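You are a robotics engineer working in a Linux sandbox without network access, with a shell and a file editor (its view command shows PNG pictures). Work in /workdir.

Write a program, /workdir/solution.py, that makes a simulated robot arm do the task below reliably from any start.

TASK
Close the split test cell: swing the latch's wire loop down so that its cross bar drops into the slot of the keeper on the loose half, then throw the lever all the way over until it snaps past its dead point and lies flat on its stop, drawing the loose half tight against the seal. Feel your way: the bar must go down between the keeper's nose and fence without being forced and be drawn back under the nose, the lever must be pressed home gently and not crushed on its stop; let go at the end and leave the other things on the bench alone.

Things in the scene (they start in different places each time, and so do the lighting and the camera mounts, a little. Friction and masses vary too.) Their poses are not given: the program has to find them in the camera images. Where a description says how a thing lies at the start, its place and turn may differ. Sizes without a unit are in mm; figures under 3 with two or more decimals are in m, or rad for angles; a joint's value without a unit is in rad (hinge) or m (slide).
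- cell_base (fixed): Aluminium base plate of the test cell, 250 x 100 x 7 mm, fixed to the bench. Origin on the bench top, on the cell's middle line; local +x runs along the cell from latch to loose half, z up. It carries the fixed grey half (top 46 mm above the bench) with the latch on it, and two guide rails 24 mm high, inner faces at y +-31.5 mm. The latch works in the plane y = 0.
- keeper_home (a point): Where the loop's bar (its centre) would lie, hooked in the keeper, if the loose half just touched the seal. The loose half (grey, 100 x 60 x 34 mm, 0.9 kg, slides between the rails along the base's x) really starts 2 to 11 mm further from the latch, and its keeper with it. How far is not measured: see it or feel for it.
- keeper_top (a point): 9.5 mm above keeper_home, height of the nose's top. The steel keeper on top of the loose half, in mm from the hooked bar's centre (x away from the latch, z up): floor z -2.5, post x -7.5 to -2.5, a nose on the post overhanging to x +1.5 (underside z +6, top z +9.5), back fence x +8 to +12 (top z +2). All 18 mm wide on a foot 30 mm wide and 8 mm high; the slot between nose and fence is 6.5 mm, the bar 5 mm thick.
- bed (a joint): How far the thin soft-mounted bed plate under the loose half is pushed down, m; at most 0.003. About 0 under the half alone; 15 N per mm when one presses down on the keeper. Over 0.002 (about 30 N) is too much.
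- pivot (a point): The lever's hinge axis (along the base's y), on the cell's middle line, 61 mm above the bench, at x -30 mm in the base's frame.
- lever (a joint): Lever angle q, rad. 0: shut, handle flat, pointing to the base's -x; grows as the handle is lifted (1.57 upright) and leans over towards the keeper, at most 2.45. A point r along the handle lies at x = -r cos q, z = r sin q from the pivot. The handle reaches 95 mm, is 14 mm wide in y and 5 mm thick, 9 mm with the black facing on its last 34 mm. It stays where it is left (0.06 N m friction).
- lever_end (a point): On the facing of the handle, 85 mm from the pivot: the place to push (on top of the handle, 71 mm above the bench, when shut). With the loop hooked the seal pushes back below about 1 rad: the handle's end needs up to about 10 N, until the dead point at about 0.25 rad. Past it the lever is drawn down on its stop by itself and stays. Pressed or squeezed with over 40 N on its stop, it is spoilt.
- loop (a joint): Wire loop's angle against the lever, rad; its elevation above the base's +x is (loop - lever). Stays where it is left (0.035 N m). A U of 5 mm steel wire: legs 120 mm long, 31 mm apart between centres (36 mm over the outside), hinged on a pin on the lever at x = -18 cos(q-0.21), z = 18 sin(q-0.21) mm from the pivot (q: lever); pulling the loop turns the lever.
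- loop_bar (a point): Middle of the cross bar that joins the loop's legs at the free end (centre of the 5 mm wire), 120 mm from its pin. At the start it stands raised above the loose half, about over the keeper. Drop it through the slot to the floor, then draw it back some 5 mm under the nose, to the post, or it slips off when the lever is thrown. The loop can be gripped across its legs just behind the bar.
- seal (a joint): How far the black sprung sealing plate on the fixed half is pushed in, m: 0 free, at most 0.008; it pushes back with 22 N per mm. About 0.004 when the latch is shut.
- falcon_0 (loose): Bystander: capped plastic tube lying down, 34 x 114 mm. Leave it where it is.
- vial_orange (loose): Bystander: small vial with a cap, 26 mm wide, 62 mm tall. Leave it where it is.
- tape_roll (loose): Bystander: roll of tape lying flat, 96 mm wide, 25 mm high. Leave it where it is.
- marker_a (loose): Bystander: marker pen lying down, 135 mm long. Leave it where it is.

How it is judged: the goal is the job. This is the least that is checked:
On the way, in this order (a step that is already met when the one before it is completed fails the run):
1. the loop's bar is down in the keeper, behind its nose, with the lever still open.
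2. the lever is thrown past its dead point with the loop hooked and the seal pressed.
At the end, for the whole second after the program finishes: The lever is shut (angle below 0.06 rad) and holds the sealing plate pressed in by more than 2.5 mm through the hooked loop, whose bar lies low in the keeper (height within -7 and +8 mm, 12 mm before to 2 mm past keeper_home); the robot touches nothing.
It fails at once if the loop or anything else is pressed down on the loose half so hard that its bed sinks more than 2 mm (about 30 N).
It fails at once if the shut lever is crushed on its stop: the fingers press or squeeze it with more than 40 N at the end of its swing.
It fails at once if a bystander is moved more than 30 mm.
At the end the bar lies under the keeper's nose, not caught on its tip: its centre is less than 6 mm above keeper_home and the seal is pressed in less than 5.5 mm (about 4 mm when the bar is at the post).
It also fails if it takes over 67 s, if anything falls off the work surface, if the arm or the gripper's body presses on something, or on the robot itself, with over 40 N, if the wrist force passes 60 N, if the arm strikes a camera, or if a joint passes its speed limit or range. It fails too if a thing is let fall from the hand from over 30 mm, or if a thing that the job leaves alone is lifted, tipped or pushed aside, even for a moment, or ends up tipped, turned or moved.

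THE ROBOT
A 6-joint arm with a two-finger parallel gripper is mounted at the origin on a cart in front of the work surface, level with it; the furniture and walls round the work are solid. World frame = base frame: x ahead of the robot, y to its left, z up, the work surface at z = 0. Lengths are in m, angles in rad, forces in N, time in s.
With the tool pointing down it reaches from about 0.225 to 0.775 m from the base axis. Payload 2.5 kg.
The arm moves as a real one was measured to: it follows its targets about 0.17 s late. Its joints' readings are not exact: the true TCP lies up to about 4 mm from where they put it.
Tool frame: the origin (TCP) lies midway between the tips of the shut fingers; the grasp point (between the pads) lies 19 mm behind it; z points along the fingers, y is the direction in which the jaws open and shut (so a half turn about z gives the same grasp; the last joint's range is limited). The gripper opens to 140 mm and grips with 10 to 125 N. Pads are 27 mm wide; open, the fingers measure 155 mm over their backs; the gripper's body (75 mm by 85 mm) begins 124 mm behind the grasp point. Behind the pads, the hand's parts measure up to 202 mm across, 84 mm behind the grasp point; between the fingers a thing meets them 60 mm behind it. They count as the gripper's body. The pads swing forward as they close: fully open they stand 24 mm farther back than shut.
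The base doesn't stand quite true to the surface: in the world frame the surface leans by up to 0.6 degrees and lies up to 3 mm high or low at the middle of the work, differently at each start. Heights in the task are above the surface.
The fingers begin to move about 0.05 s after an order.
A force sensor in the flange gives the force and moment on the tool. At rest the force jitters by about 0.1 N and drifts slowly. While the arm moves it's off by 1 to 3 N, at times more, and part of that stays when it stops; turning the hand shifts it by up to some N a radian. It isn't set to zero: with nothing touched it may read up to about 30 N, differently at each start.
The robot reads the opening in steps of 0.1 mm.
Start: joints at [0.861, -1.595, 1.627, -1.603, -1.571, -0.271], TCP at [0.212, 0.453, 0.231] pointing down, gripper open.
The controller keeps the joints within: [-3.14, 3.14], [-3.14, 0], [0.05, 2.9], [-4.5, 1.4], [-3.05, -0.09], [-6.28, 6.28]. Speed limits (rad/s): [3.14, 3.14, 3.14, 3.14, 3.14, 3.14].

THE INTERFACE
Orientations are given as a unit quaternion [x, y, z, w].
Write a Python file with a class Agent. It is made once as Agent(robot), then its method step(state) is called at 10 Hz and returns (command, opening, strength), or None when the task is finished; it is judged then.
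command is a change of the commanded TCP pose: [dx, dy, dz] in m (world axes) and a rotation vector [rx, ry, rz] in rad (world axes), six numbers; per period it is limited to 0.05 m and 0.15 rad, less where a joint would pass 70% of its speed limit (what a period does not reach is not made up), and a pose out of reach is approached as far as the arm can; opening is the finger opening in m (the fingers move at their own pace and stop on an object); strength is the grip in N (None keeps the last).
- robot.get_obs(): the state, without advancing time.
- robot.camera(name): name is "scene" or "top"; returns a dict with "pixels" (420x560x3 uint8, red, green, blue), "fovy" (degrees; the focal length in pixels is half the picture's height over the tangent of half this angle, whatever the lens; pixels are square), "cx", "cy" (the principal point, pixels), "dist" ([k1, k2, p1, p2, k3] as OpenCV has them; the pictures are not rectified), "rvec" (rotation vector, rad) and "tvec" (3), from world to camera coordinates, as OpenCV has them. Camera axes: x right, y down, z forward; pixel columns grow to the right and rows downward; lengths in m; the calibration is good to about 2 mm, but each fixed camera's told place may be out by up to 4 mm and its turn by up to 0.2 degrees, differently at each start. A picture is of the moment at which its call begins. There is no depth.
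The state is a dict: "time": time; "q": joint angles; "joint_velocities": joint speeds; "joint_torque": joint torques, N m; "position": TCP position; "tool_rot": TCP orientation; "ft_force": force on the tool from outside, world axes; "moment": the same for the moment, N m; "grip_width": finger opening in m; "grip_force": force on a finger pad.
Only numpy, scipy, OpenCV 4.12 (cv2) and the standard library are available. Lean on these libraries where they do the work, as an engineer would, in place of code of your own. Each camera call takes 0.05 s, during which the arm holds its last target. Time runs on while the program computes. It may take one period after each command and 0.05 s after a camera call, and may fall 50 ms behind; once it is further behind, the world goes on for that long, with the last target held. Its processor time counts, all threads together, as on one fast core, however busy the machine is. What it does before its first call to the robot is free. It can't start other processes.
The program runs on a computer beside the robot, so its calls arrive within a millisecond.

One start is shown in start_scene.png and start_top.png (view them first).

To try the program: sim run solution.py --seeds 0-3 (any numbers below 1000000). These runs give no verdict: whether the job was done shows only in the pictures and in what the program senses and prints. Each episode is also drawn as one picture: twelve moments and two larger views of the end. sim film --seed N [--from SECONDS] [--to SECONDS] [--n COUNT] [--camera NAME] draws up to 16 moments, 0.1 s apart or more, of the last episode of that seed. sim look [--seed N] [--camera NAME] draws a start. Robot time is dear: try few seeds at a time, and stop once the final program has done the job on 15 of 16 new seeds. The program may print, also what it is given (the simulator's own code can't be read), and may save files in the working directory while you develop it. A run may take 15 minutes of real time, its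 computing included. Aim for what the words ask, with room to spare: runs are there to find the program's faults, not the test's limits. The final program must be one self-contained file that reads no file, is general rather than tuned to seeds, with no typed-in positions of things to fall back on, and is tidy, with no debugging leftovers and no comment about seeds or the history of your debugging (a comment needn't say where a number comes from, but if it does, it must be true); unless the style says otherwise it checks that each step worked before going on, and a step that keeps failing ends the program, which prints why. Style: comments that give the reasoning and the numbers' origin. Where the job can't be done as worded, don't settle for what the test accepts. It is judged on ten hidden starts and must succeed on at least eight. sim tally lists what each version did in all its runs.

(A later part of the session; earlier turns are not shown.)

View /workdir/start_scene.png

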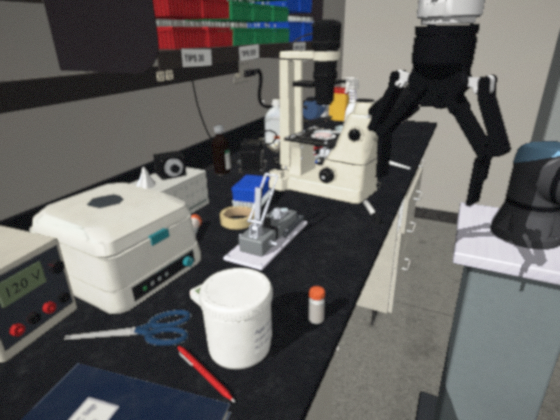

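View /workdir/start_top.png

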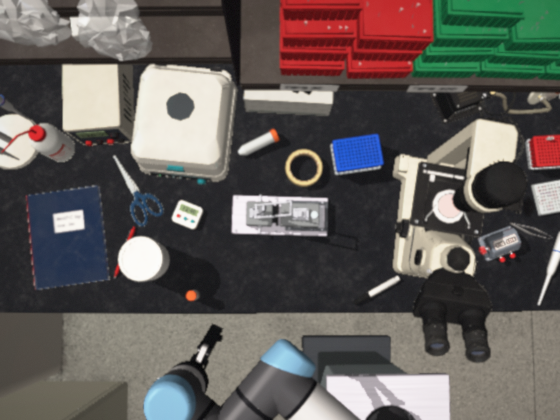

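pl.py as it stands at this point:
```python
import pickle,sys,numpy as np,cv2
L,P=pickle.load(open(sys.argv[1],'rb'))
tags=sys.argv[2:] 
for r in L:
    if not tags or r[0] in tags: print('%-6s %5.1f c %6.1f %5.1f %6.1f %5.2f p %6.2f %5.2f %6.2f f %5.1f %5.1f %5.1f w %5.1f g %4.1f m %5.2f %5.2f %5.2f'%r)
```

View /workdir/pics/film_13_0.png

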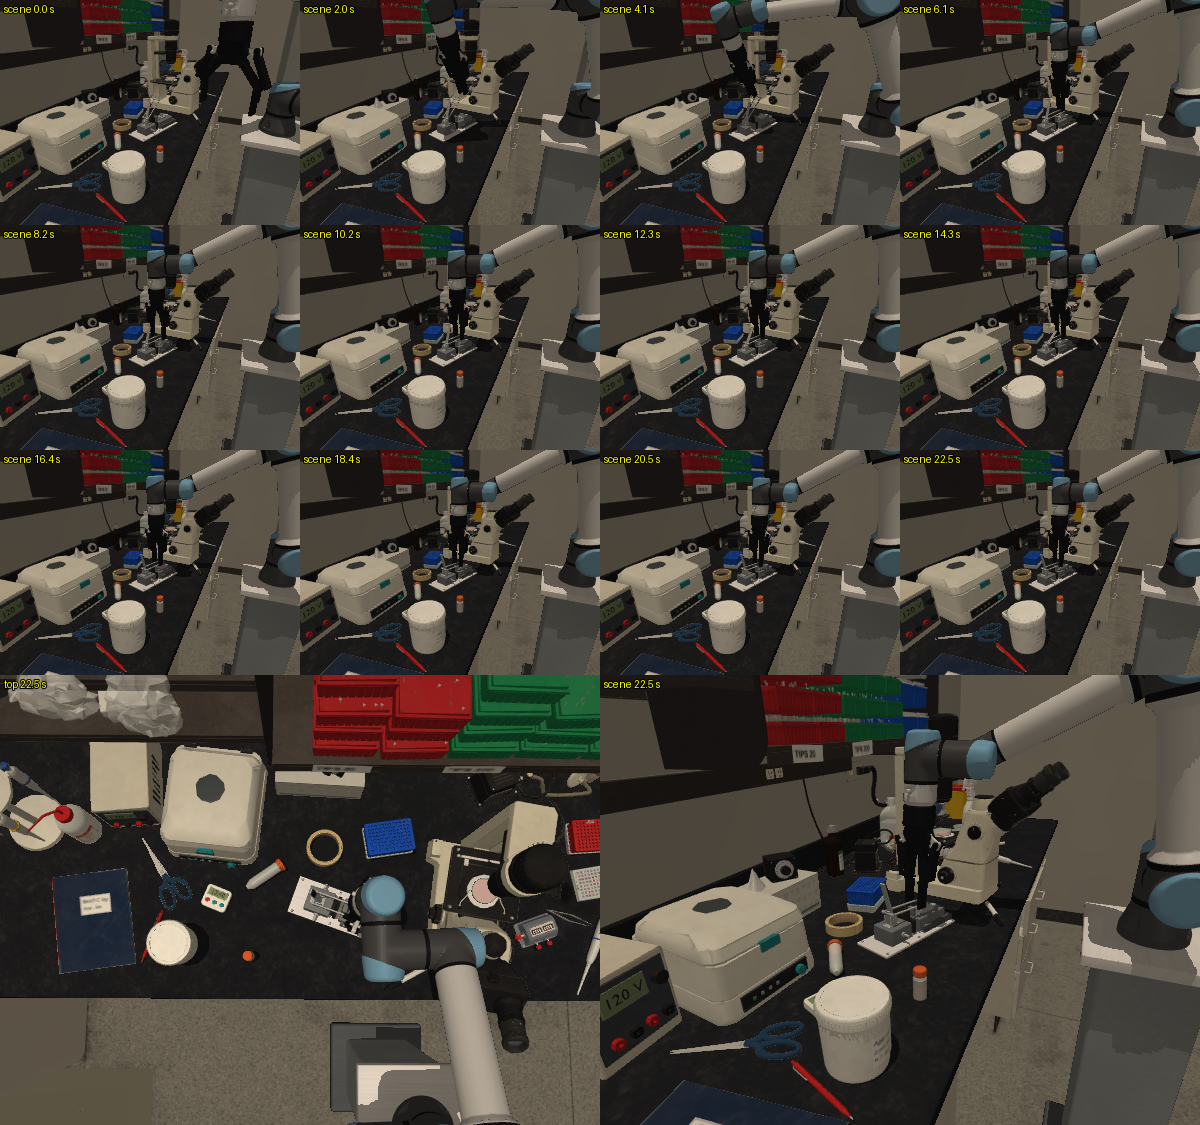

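```bash
cd /workdir; cat > solution.py <<'E'
"""Close the split test cell: hook the wire loop in the keeper, throw the lever.

The top camera finds the base plate, but camera and arm together may be out by
some 10 mm, and the slot leaves the bar 0.75 mm a side. So all else is felt:

1. The fingertips sweep the raised loop down until it is level. It stays where
   it is left, so its height against the fingers is now known.
2. They grip its legs; yielding to the side force gives the cell's middle line.
3. Pushing the loop until the lever meets its open stop gives the bar's x.
4. Setting the bar down on the nose gives the bar's z.
5. Drawing the bar against the nose's tip finds the slot. The bar goes down to
   the floor, back to the post, and a small lift proves that the nose holds it.
6. The shut fingertips push the handle over and touch it home on its stop.

Lengths are in mm, angles in rad, forces in N. Points are in the frame of the
cell's base (x from latch to loose half, z up) unless they are called world.
"""
import cv2
import numpy as np
from scipy.ndimage import map_coordinates
from scipy.optimize import least_squares
from scipy.spatial.transform import Rotation

DT = 0.1
X, Y, Z = np.eye(3)

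# The cell, from the task's description. Only the origin's place on the 250 mm
# plate is not given; it was measured from the loop's pin in top pictures.
PLATE_X, PLATE_Y, PLATE_TOP = (-95.0, 155.0), 50.0, 7.0
PIVOT = np.array([-30.0, 0.0, 61.0])
CRANK, CRANK_LAG = 18.0, 0.21   # the loop's pin on the lever
LEVER_OPEN = 2.45               # the lever's open stop
FACING = 10.0                   # shut handle's top (71) over the pivot (61)
LOOP, WIRE, LOOP_WIDTH = 120.0, 2.5, 36.0   # length, wire radius, outer width
GAP = (2.0, 11.0)               # how far the loose half may start from the seal

# keeper_home. x: the shut lever holds the bar at -30 - 17.6 + 120 = 72.4 with
# the seal 4 mm in. z: the half's top 46 + foot 8 + wire radius.
HOME = np.array([76.4, 0.0, 56.5])
# The bar's centre, counted from its hooked place, when it...
ON_NOSE = 9.5 + WIRE            # z: lies on the nose
AT_TIP = 1.5 + WIRE             # x: touches the nose's tip
UNDER_NOSE = 6.0 - WIRE         # z: touches the nose's underside

# The lever starts at about 1.7 to 2.05 rad in the pictures, which moves the pin
# by only 3 mm either way; the middle value serves until the stop is felt.
LEVER_GUESS = 1.85
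LEVEL = 0.03        # the loop's elevation after the sweep: bar 14 mm over the nose
PAD_HALF = 13.5     # half the pads' width
# The legs slope down to the keeper, so a grip 25 mm behind the bar and 7.5 mm
# deep leaves the fingertips about 5 mm above the loose half with the bar hooked.
GRIP_BACK, GRIP_DEPTH = 25.0, 7.5
GRIP_FORCE = 25.0   # holds the loop against the 20 N or so met at the open stop
FLEX = 25.0         # N/mm along the loop that the joints do not see (measured)
PUSH_RADIUS = 78.0  # middle of the facing, which spans 61 to 95 mm


class Failed(Exception):
    """A step did not work; the message says which and how."""


# ---------------------------------------------------------------- seeing

def to_world(pose, points):
    """World points of cell points, for a cell at pose = (x, y, yaw)."""
    c, s = np.cos(pose[2]), np.sin(pose[2])
    return np.asarray(points) @ [[c, s, 0], [-s, c, 0], [0, 0, 1]] + [pose[0], pose[1], 0]


def brightness(shot, points):
    """Grey value of the picture at each world point."""
    grey = shot["pixels"].mean(axis=2)
    f = grey.shape[0] / 2 / np.tan(np.radians(shot["fovy"]) / 2)
    lens = np.array([[f, 0, shot["cx"]], [0, f, shot["cy"]], [0, 0, 1]])
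    uv, _ = cv2.projectPoints(points.reshape(-1, 3) / 1000, shot["rvec"], shot["tvec"],
                              lens, shot["dist"])
    values = map_coordinates(grey, uv[:, 0].T[::-1], order=1, mode="nearest")
    return values.reshape(points.shape[:-1])


def search_plate(shot):
    """Rough pose of the plate: a bright rim in a dark ring, anywhere in reach.

    The plate is bare for over 30 mm at the latch end only, which tells its
    ends apart.
    """
    grid, half = 4.0, 44
    xs, ys = np.arange(50, 950, grid), np.arange(-600, 800, grid)
    gx, gy = np.meshgrid(xs, ys)
    bench = brightness(shot, np.stack([gx, gy, np.full_like(gx, PLATE_TOP)], axis=-1))
    bench = bench.astype(np.float32)
    u, v = np.meshgrid(*2 * [np.arange(-half, half + 1) * grid])
    best, pose = -np.inf, None
    for yaw in np.radians(np.arange(0, 360, 4)):
        x = u * np.cos(yaw) + v * np.sin(yaw)
        y = abs(v * np.cos(yaw) - u * np.sin(yaw))
        outside = np.max([PLATE_X[0] - x, x - PLATE_X[1], y - PLATE_Y], axis=0)
        bare = (outside < 0) & ((y > PLATE_Y - 10) | (x < PLATE_X[0] + 30))
        ring = (outside > 0) & (outside < 12)
        # The ring counts extra, so that larger white things score badly.
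        template = (bare / bare.sum() - 1.5 * ring / ring.sum()).astype(np.float32)
        _, score, _, (i, j) = cv2.minMaxLoc(cv2.matchTemplate(bench, template, cv2.TM_CCORR))
        if score > best:
            best, pose = score, np.array([xs[i + half], ys[j + half], yaw])
    return pose


def fit_plate(shot, pose):
    """Fit the pose to the plate's long edges and bare end; also the median misfit."""
    sides = [([x, s * PLATE_Y, PLATE_TOP], s * Y)
             for x in np.linspace(PLATE_X[0] + 7, PLATE_X[1] - 7, 40) for s in (-1, 1)]
    end = [([PLATE_X[0], y, PLATE_TOP], -X) for y in np.linspace(7 - PLATE_Y, PLATE_Y - 7, 24)]
    points, normals = map(np.array, zip(*sides, *end))
    jacobian = np.c_[normals[:, :2], np.cross(points, normals)[:, 2]]
    for span in (16, 8, 6):
        across = np.linspace(-span, span, 41)
        lines = to_world(pose, points[:, None] + normals[:, None] * across[:, None])
        fall = -np.gradient(brightness(shot, lines), axis=1)
        weight = np.clip(fall - fall.max(axis=1, keepdims=True) / 2, 0, None) + 1e-9
        # The bright plate looks 1 mm too large all round (measured on its width).
        offset = weight @ across / weight.sum(axis=1) - 1.0
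        fit = least_squares(lambda p: jacobian @ p - offset, np.zeros(3),
                            loss="soft_l1", f_scale=0.5)
        pose = np.r_[to_world(pose, [*fit.x[:2], 0])[:2], pose[2] + fit.x[2]]
    return pose, np.median(abs(fit.fun))


def find_cell(robot):
    for _ in range(3):
        shot = robot.camera("top")
        pose, misfit = fit_plate(shot, search_plate(shot))
        if misfit < 1.0:    # true fits leave about 0.3 mm or less
            return pose
    raise Failed(f"the base plate was not found (its edges fit to {misfit:.1f} mm)")


# ---------------------------------------------------------------- the latch's geometry

def along(elevation):
    return np.array([np.cos(elevation), 0.0, np.sin(elevation)])


def normal(elevation):
    return along(elevation + np.pi / 2)


def pin_at(lever):
    return PIVOT + CRANK * along(np.pi - lever + CRANK_LAG)


def linkage(bar):
    """Lever angle and loop elevation that put the bar at this point."""
    dx, _, dz = bar - PIVOT
    reach = np.hypot(dx, dz)
    cosine = (reach ** 2 + CRANK ** 2 - LOOP ** 2) / (2 * reach * CRANK)
    # Commands run a little past the open stop; the clip keeps them solvable.
    lever = np.pi + CRANK_LAG - np.arctan2(dz, dx) - np.arccos(np.clip(cosine, -0.9, 0.75))
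    dx, _, dz = bar - pin_at(lever)
    return lever, np.arctan2(dz, dx)


def facing_at(lever):
    """TCP of the upright, shut fingers whose leading edge is on the facing."""
    handle = np.pi - lever
    return PIVOT + PUSH_RADIUS * along(handle) - FACING * normal(handle) + PAD_HALF * X


def ramp(seconds):
    """Shares from 0 to 1, one a period, that start and end gently."""
    n = max(1, round(seconds / DT))
    return (1 - np.cos(np.pi * np.arange(1, n + 1) / n)) / 2


# ---------------------------------------------------------------- moving

class Hand:
    """The gripper in the cell's frame. Its motions are generators of commands.

    The jaws always work along the cell's y. Tilt is the turn about that axis:
    with tilt equal to the loop's elevation the fingers stand square on the loop.
    """

    def __init__(self, pose, state):
        self.origin = np.r_[pose[:2], 0.0]
        self.cell = Rotation.from_rotvec(pose[2] * Z)
        self.zero = np.zeros(3)
        self.sense(state)
        self.target, self.tilt = self.tcp, 0.0
        self.rotation = Rotation.from_quat(state["tool_rot"])
        self.opening, self.strength = self.width, 10.0
        # Of the two equal grasps, take the one that turns the wrist less.
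        self.down = min((Rotation.from_rotvec(np.pi * axis) for axis in (X, Y)),
                        key=lambda r: (self.cell * r * self.rotation.inv()).magnitude())

    def sense(self, state):
        self.tcp = self.cell.inv().apply(1000 * state["position"] - self.origin)
        self.force = self.cell.inv().apply(state["ft_force"]) - self.zero
        self.width = 1000 * state["grip_width"]

    def rotation_for(self, tilt):
        return self.cell * Rotation.from_rotvec(-tilt * Y) * self.down

    def send(self, target, tilt, rotation=None):
        if rotation is None:
            rotation = self.rotation_for(tilt)
        command = np.r_[self.cell.apply(target - self.target) / 1000,
                        (rotation * self.rotation.inv()).as_rotvec()]
        self.target, self.tilt, self.rotation = target, tilt, rotation
        yield command, self.opening / 1000, self.strength

    def rest(self, seconds=0.3):
        """Hold still; 0.3 s lets the lagging arm catch up. Returns the mean force."""
        forces = []
        for _ in range(round(seconds / DT)):
            yield from self.send(self.target, self.tilt)
            forces.append(self.force)
        return np.mean(forces, axis=0)

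    def tare(self):
        yield from self.rest()
        force = yield from self.rest()
        self.zero, self.force = self.zero + force, self.force - force

    def guard(self, doing, limit=25.0):
        """Give up well short of the 30 N and 40 N that spoil the cell."""
        if np.linalg.norm(self.force) > limit:
            raise Failed(f"met {np.linalg.norm(self.force):.0f} N while {doing}")

    def move(self, target, tilt, seconds):
        start, start_tilt, rotation = self.target, self.tilt, self.rotation
        turn = (self.rotation_for(tilt) * rotation.inv()).as_rotvec()
        for share in ramp(seconds):
            yield from self.send(start + share * (target - start),
                                 start_tilt + share * (tilt - start_tilt),
                                 Rotation.from_rotvec(share * turn) * rotation)


class HeldLoop:
    """Steers the gripped loop by its bar, turning the hand with the legs."""

    def __init__(self, hand, bar):
        self.hand, self.bar = hand, bar     # bar: where it is commanded to be
        self.shift, self.twist = np.zeros(3), 0.0   # the errors of camera and arm
        self.correct(np.zeros(3))

    def hand_pose(self, bar):
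        elevation = linkage(bar)[1]
        tcp = bar - GRIP_BACK * along(elevation) - GRIP_DEPTH * normal(elevation)
        return tcp + self.shift, elevation + self.twist

    def correct(self, error):
        """Take the bar to be this far from where it was thought, without moving."""
        self.bar = self.bar + error
        tcp, tilt = self.hand_pose(self.bar)
        self.shift = self.shift + self.hand.target - tcp
        self.twist += self.hand.tilt - tilt

    @property
    def felt(self):
        """Where the bar is now, allowing for the arm's lag and give."""
        return self.bar + self.hand.tcp - self.hand.target + self.hand.force[0] / FLEX * X

    def send(self, bar):
        self.bar = bar
        yield from self.hand.send(*self.hand_pose(bar))

    def move(self, bar, seconds):
        start = self.bar
        for share in ramp(seconds):
            yield from self.send(start + share * (bar - start))
            self.hand.guard("carrying the loop", 30.0)

    def place(self, x, z, seconds):
        """Move the bar to (x, z), then make up for what hinge friction holds back."""
        goal = np.array([x, 0.0, z])
        yield from self.move(goal, seconds)
        yield from self.hand.rest()
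        for _ in range(10):
            miss = x - self.felt[0]
            if abs(miss) < 0.25:
                return
            yield from self.send(self.bar + np.clip(0.35 * miss, -0.5, 0.5) * X)
        if abs(miss) > 1.0:
            raise Failed(f"the bar is held {abs(miss):.1f} mm short of its place")

    def probe(self, direction, speed, distance, threshold, base=None):
        """Advance until the resistance has risen by threshold; True if it did."""
        if base is None:
            base = -(yield from self.hand.rest(0.2)) @ direction
        for _ in range(int(np.ceil(distance / speed / DT))):
            yield from self.send(self.bar + direction * speed * DT)
            if -self.hand.force @ direction - base > threshold:
                return True
        return False

    def draw(self, end, speed=4.0):
        """Draw the bar towards the latch until it meets the keeper, or as far as end."""
        pulls = []
        while self.felt[0] > end:
            yield from self.send(self.bar - X * speed * DT)
            self.hand.guard("drawing the bar back")
            pulls.append(self.hand.force[0])
        return False


# ---------------------------------------------------------------- the job

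class Agent:
    def __init__(self, robot):
        self.robot, self.hand, self.job = robot, None, None

    def step(self, state):
        if self.job is None:
            self.job = self.run(state)
        else:
            self.hand.sense(state)
        return next(self.job, None)

    def run(self, state):
        try:
            self.hand = Hand(find_cell(self.robot), state)
            loop = yield from self.take_loop()
            yield from self.feel_open_stop(loop)
            yield from self.feel_nose(loop)
            yield from self.enter_slot(loop)
            yield from self.hook(loop)
            yield from self.throw_lever(loop)
            print("The latch is shut.")
        except Failed as reason:
            print(f"Stopped: {reason}.")
        if self.hand is not None:
            yield from self.withdraw()

    def take_loop(self):
        """Sweep the loop level and grip its legs."""
        hand = self.hand
        for _ in range(2):
            yield from self.sweep_loop()
            # 20 mm to spare on each side, against camera and arm errors of 13.
            hand.opening = LOOP_WIDTH + 40
            yield from hand.move(hand.target + 4 * Z, LEVEL, 0.4)
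            bar = pin_at(LEVER_GUESS) + LOOP * along(LEVEL)
            yield from hand.move(bar - GRIP_BACK * along(LEVEL) - GRIP_DEPTH * normal(LEVEL),
                                 LEVEL, 0.7)
            yield from hand.tare()
            # Close slowly and give way to whichever leg is touched first. The arm
            # is about 10 N/mm stiff, so each period takes up some 60 % of the load.
            for period in range(28):
                hand.opening = max(LOOP_WIDTH - 10, hand.opening - 3)
                give = np.clip(0.06 * hand.force[1], -1.5, 1.5)
                yield from hand.send(hand.target + give * Y, LEVEL)
                if period > 17 and abs(hand.force[1]) < 1.0:
                    break
            if abs(hand.width - LOOP_WIDTH) < 3:
                hand.strength = GRIP_FORCE
                yield from hand.rest(0.2)
                return HeldLoop(hand, bar)
            yield from self.withdraw()
        raise Failed("the fingers did not close on the loop's legs")

    def sweep_loop(self):
        """Carry the fingertips along the bar's arc, from above any start to level.

        The loop starts at 0.4 to 0.9 rad in the pictures. With the jaws 20 mm
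        apart the tips span both the bar and the legs, so one or the other is met
        even with the hand 10 mm out. Leaning keeps the tips fairly flat on them.
        """
        hand, top, lean = self.hand, 1.15, 0.5

        def tips(elevation):
            return pin_at(LEVER_GUESS) + (LOOP - 3) * along(elevation) + WIRE * normal(elevation)

        hand.opening = 20.0
        yield from hand.move(tips(top) + 30 * Z, lean, 2.5)
        yield from hand.move(tips(top), lean, 0.5)
        yield from hand.tare()
        for share in ramp(2.5):
            yield from hand.send(tips(top + share * (LEVEL - top)), lean + share * (LEVEL - lean))
            hand.guard("sweeping the loop down", 15.0)
        yield from hand.rest(0.4)

    def feel_open_stop(self, loop):
        """Push the lever to its open stop, where the bar's x is known."""
        # The hinges' friction takes up to about 10 N along the loop; 15 N is the stop.
        if not (yield from loop.probe(X, 6.0, 22.0, 15.0, base=0.0)):
            raise Failed("the lever's open stop was not felt")
        yield from self.hand.rest(0.2)
        pin, bar = pin_at(LEVER_OPEN), loop.felt
        loop.correct((pin[0] + np.sqrt(LOOP ** 2 - (bar[2] - pin[2]) ** 2) - bar[0]) * X)

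    def feel_nose(self, loop):
        """Set the bar down on the nose, where its z is known."""
        # The nose's top (-7.5 to +1.5) is just as long as the range of the gap,
        # so this one x is over it wherever the loose half stands.
        x = HOME[0] + np.mean(GAP) - 3.0
        # Bench and arm together may be 7 mm out in height.
        yield from loop.place(x, HOME[2] + ON_NOSE + 9, 1.6)
        if not (yield from loop.probe(-Z, 4.0, 18.0, 3.5)):
            raise Failed("the keeper's nose was not felt under the bar")
        loop.correct((HOME[2] + ON_NOSE - loop.felt[2]) * Z)

    def enter_slot(self, loop):
        """Find the nose's tip from behind and lower the bar past it to the floor."""
        beyond = HOME[0] + GAP[1] + AT_TIP + 2.5
        clear = HOME[2] + ON_NOSE + 2
        yield from loop.move(np.array([loop.bar[0], 0, clear]), 0.4)
        yield from loop.place(beyond, clear, 1.0)
        yield from loop.move(np.array([loop.bar[0], 0, HOME[2] + 8]), 0.8)
        yield from self.hand.rest()
        yield from loop.draw(HOME[0] + GAP[0] + AT_TIP - 1)
        yield from loop.place(loop.felt[0] + 0.5, loop.bar[2], 0.3)
        yield from loop.probe(-Z, 4.0, 12.0, 3.5)
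        print("floor", loop.felt - HOME)

    def hook(self, loop):
        yield from loop.move(np.array([loop.bar[0], 0, loop.felt[2] + 1.7]), 0.4)
        yield from loop.draw(HOME[0] - 0.5)
        yield from loop.move(loop.bar + 1.5 * X, 0.3)
        yield from loop.probe(Z, 3.0, 6.0, 3.5)
        print("roof", loop.felt - HOME)
        yield from loop.move(loop.bar - 2 * Z, 0.4)

    def throw_lever(self, loop):
        hand = self.hand
        shift = loop.shift * [0, 1, 1]
        lever = linkage(loop.felt)[0] + 0.35
        hand.opening = LOOP_WIDTH + 20
        yield from hand.rest()
        yield from hand.move(np.r_[hand.target[:2], facing_at(lever)[2]], 0.0, 1.0)
        hand.opening = 0.0
        yield from hand.move(facing_at(lever) + shift, 0.0, 0.7)
        yield from hand.tare()
        while lever > 0.08:
            lever -= DT * np.interp(lever, [0.2, 0.6], [0.12, 0.45])
            yield from hand.send(facing_at(lever) + shift, 0.0)
            hand.guard("throwing the lever")
        while hand.force[2] < 4 and hand.target[2] > facing_at(-0.1)[2]:
            yield from hand.send(hand.target - 0.3 * Z, 0.0)
        print("stop", hand.tcp - shift)

    def withdraw(self):
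        """Let go and rise clear of the latch."""
        hand = self.hand
        if hand.opening > 0:
            hand.opening, hand.strength = LOOP_WIDTH + 30, 10.0
            yield from hand.rest()
        yield from hand.move(hand.target + 60 * Z, hand.tilt, 1.0)
        yield from hand.rest()
E
cat > logger.py <<'E'

import pickle,glob,sys
_Agent=Agent
class Agent(_Agent):
    log=[]
    def step(s,st):
        r=super().step(st);h=s.hand
        g=s.job;names=[];loop=None
        while g is not None and g.gi_frame is not None:
            names.append(g.gi_code.co_name);loop=g.gi_frame.f_locals.get('loop',loop);g=g.gi_yieldfrom
        if h is not None:
            b=(loop.bar+h.tcp-s.prev-(loop.bar-s.pb if s.pb is not None else 0)+h.force[0]/FLEX*X-HOME) if loop is not None else np.zeros(3)
            s.prev=h.target;s.pb=loop.bar if loop is not None else None
            s.log.append(('/'.join(n[:10] for n in names[1:3]),st['time'],*h.target,h.tilt,*h.tcp,*h.force,h.width,st['grip_force'],b[0],b[2]))
        if r is None:
            k=len(glob.glob('/workdir/data/run*.pkl'))
            pickle.dump((s.log,[s.robot.camera(c) for c in('scene','top')],np.r_[h.origin[:2],h.cell.as_rotvec()[2]]),open('/workdir/data/run%d.pkl'%k,'wb'));print('log',k)
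        return r
E
cat > pl.py <<'E'
import pickle,sys
L=pickle.load(open('data/run%s.pkl'%sys.argv[1],'rb'))[0]
tags=sys.argv[2:] 
for r in L:
    if not tags or any(t in r[0] for t in tags): print('%-17s %4.1f c %5.1f %4.1f %5.1f %5.2f p %5.1f %4.1f %5.1f f %5.1f %4.1f %4.1f w %4.1f g %2.0f b %5.2f %5.2f'%r)
E
cat solution.py logger.py > dev.py; sim run dev.py --seeds 0-0; python3 pl.py 0 feel enter hook
```

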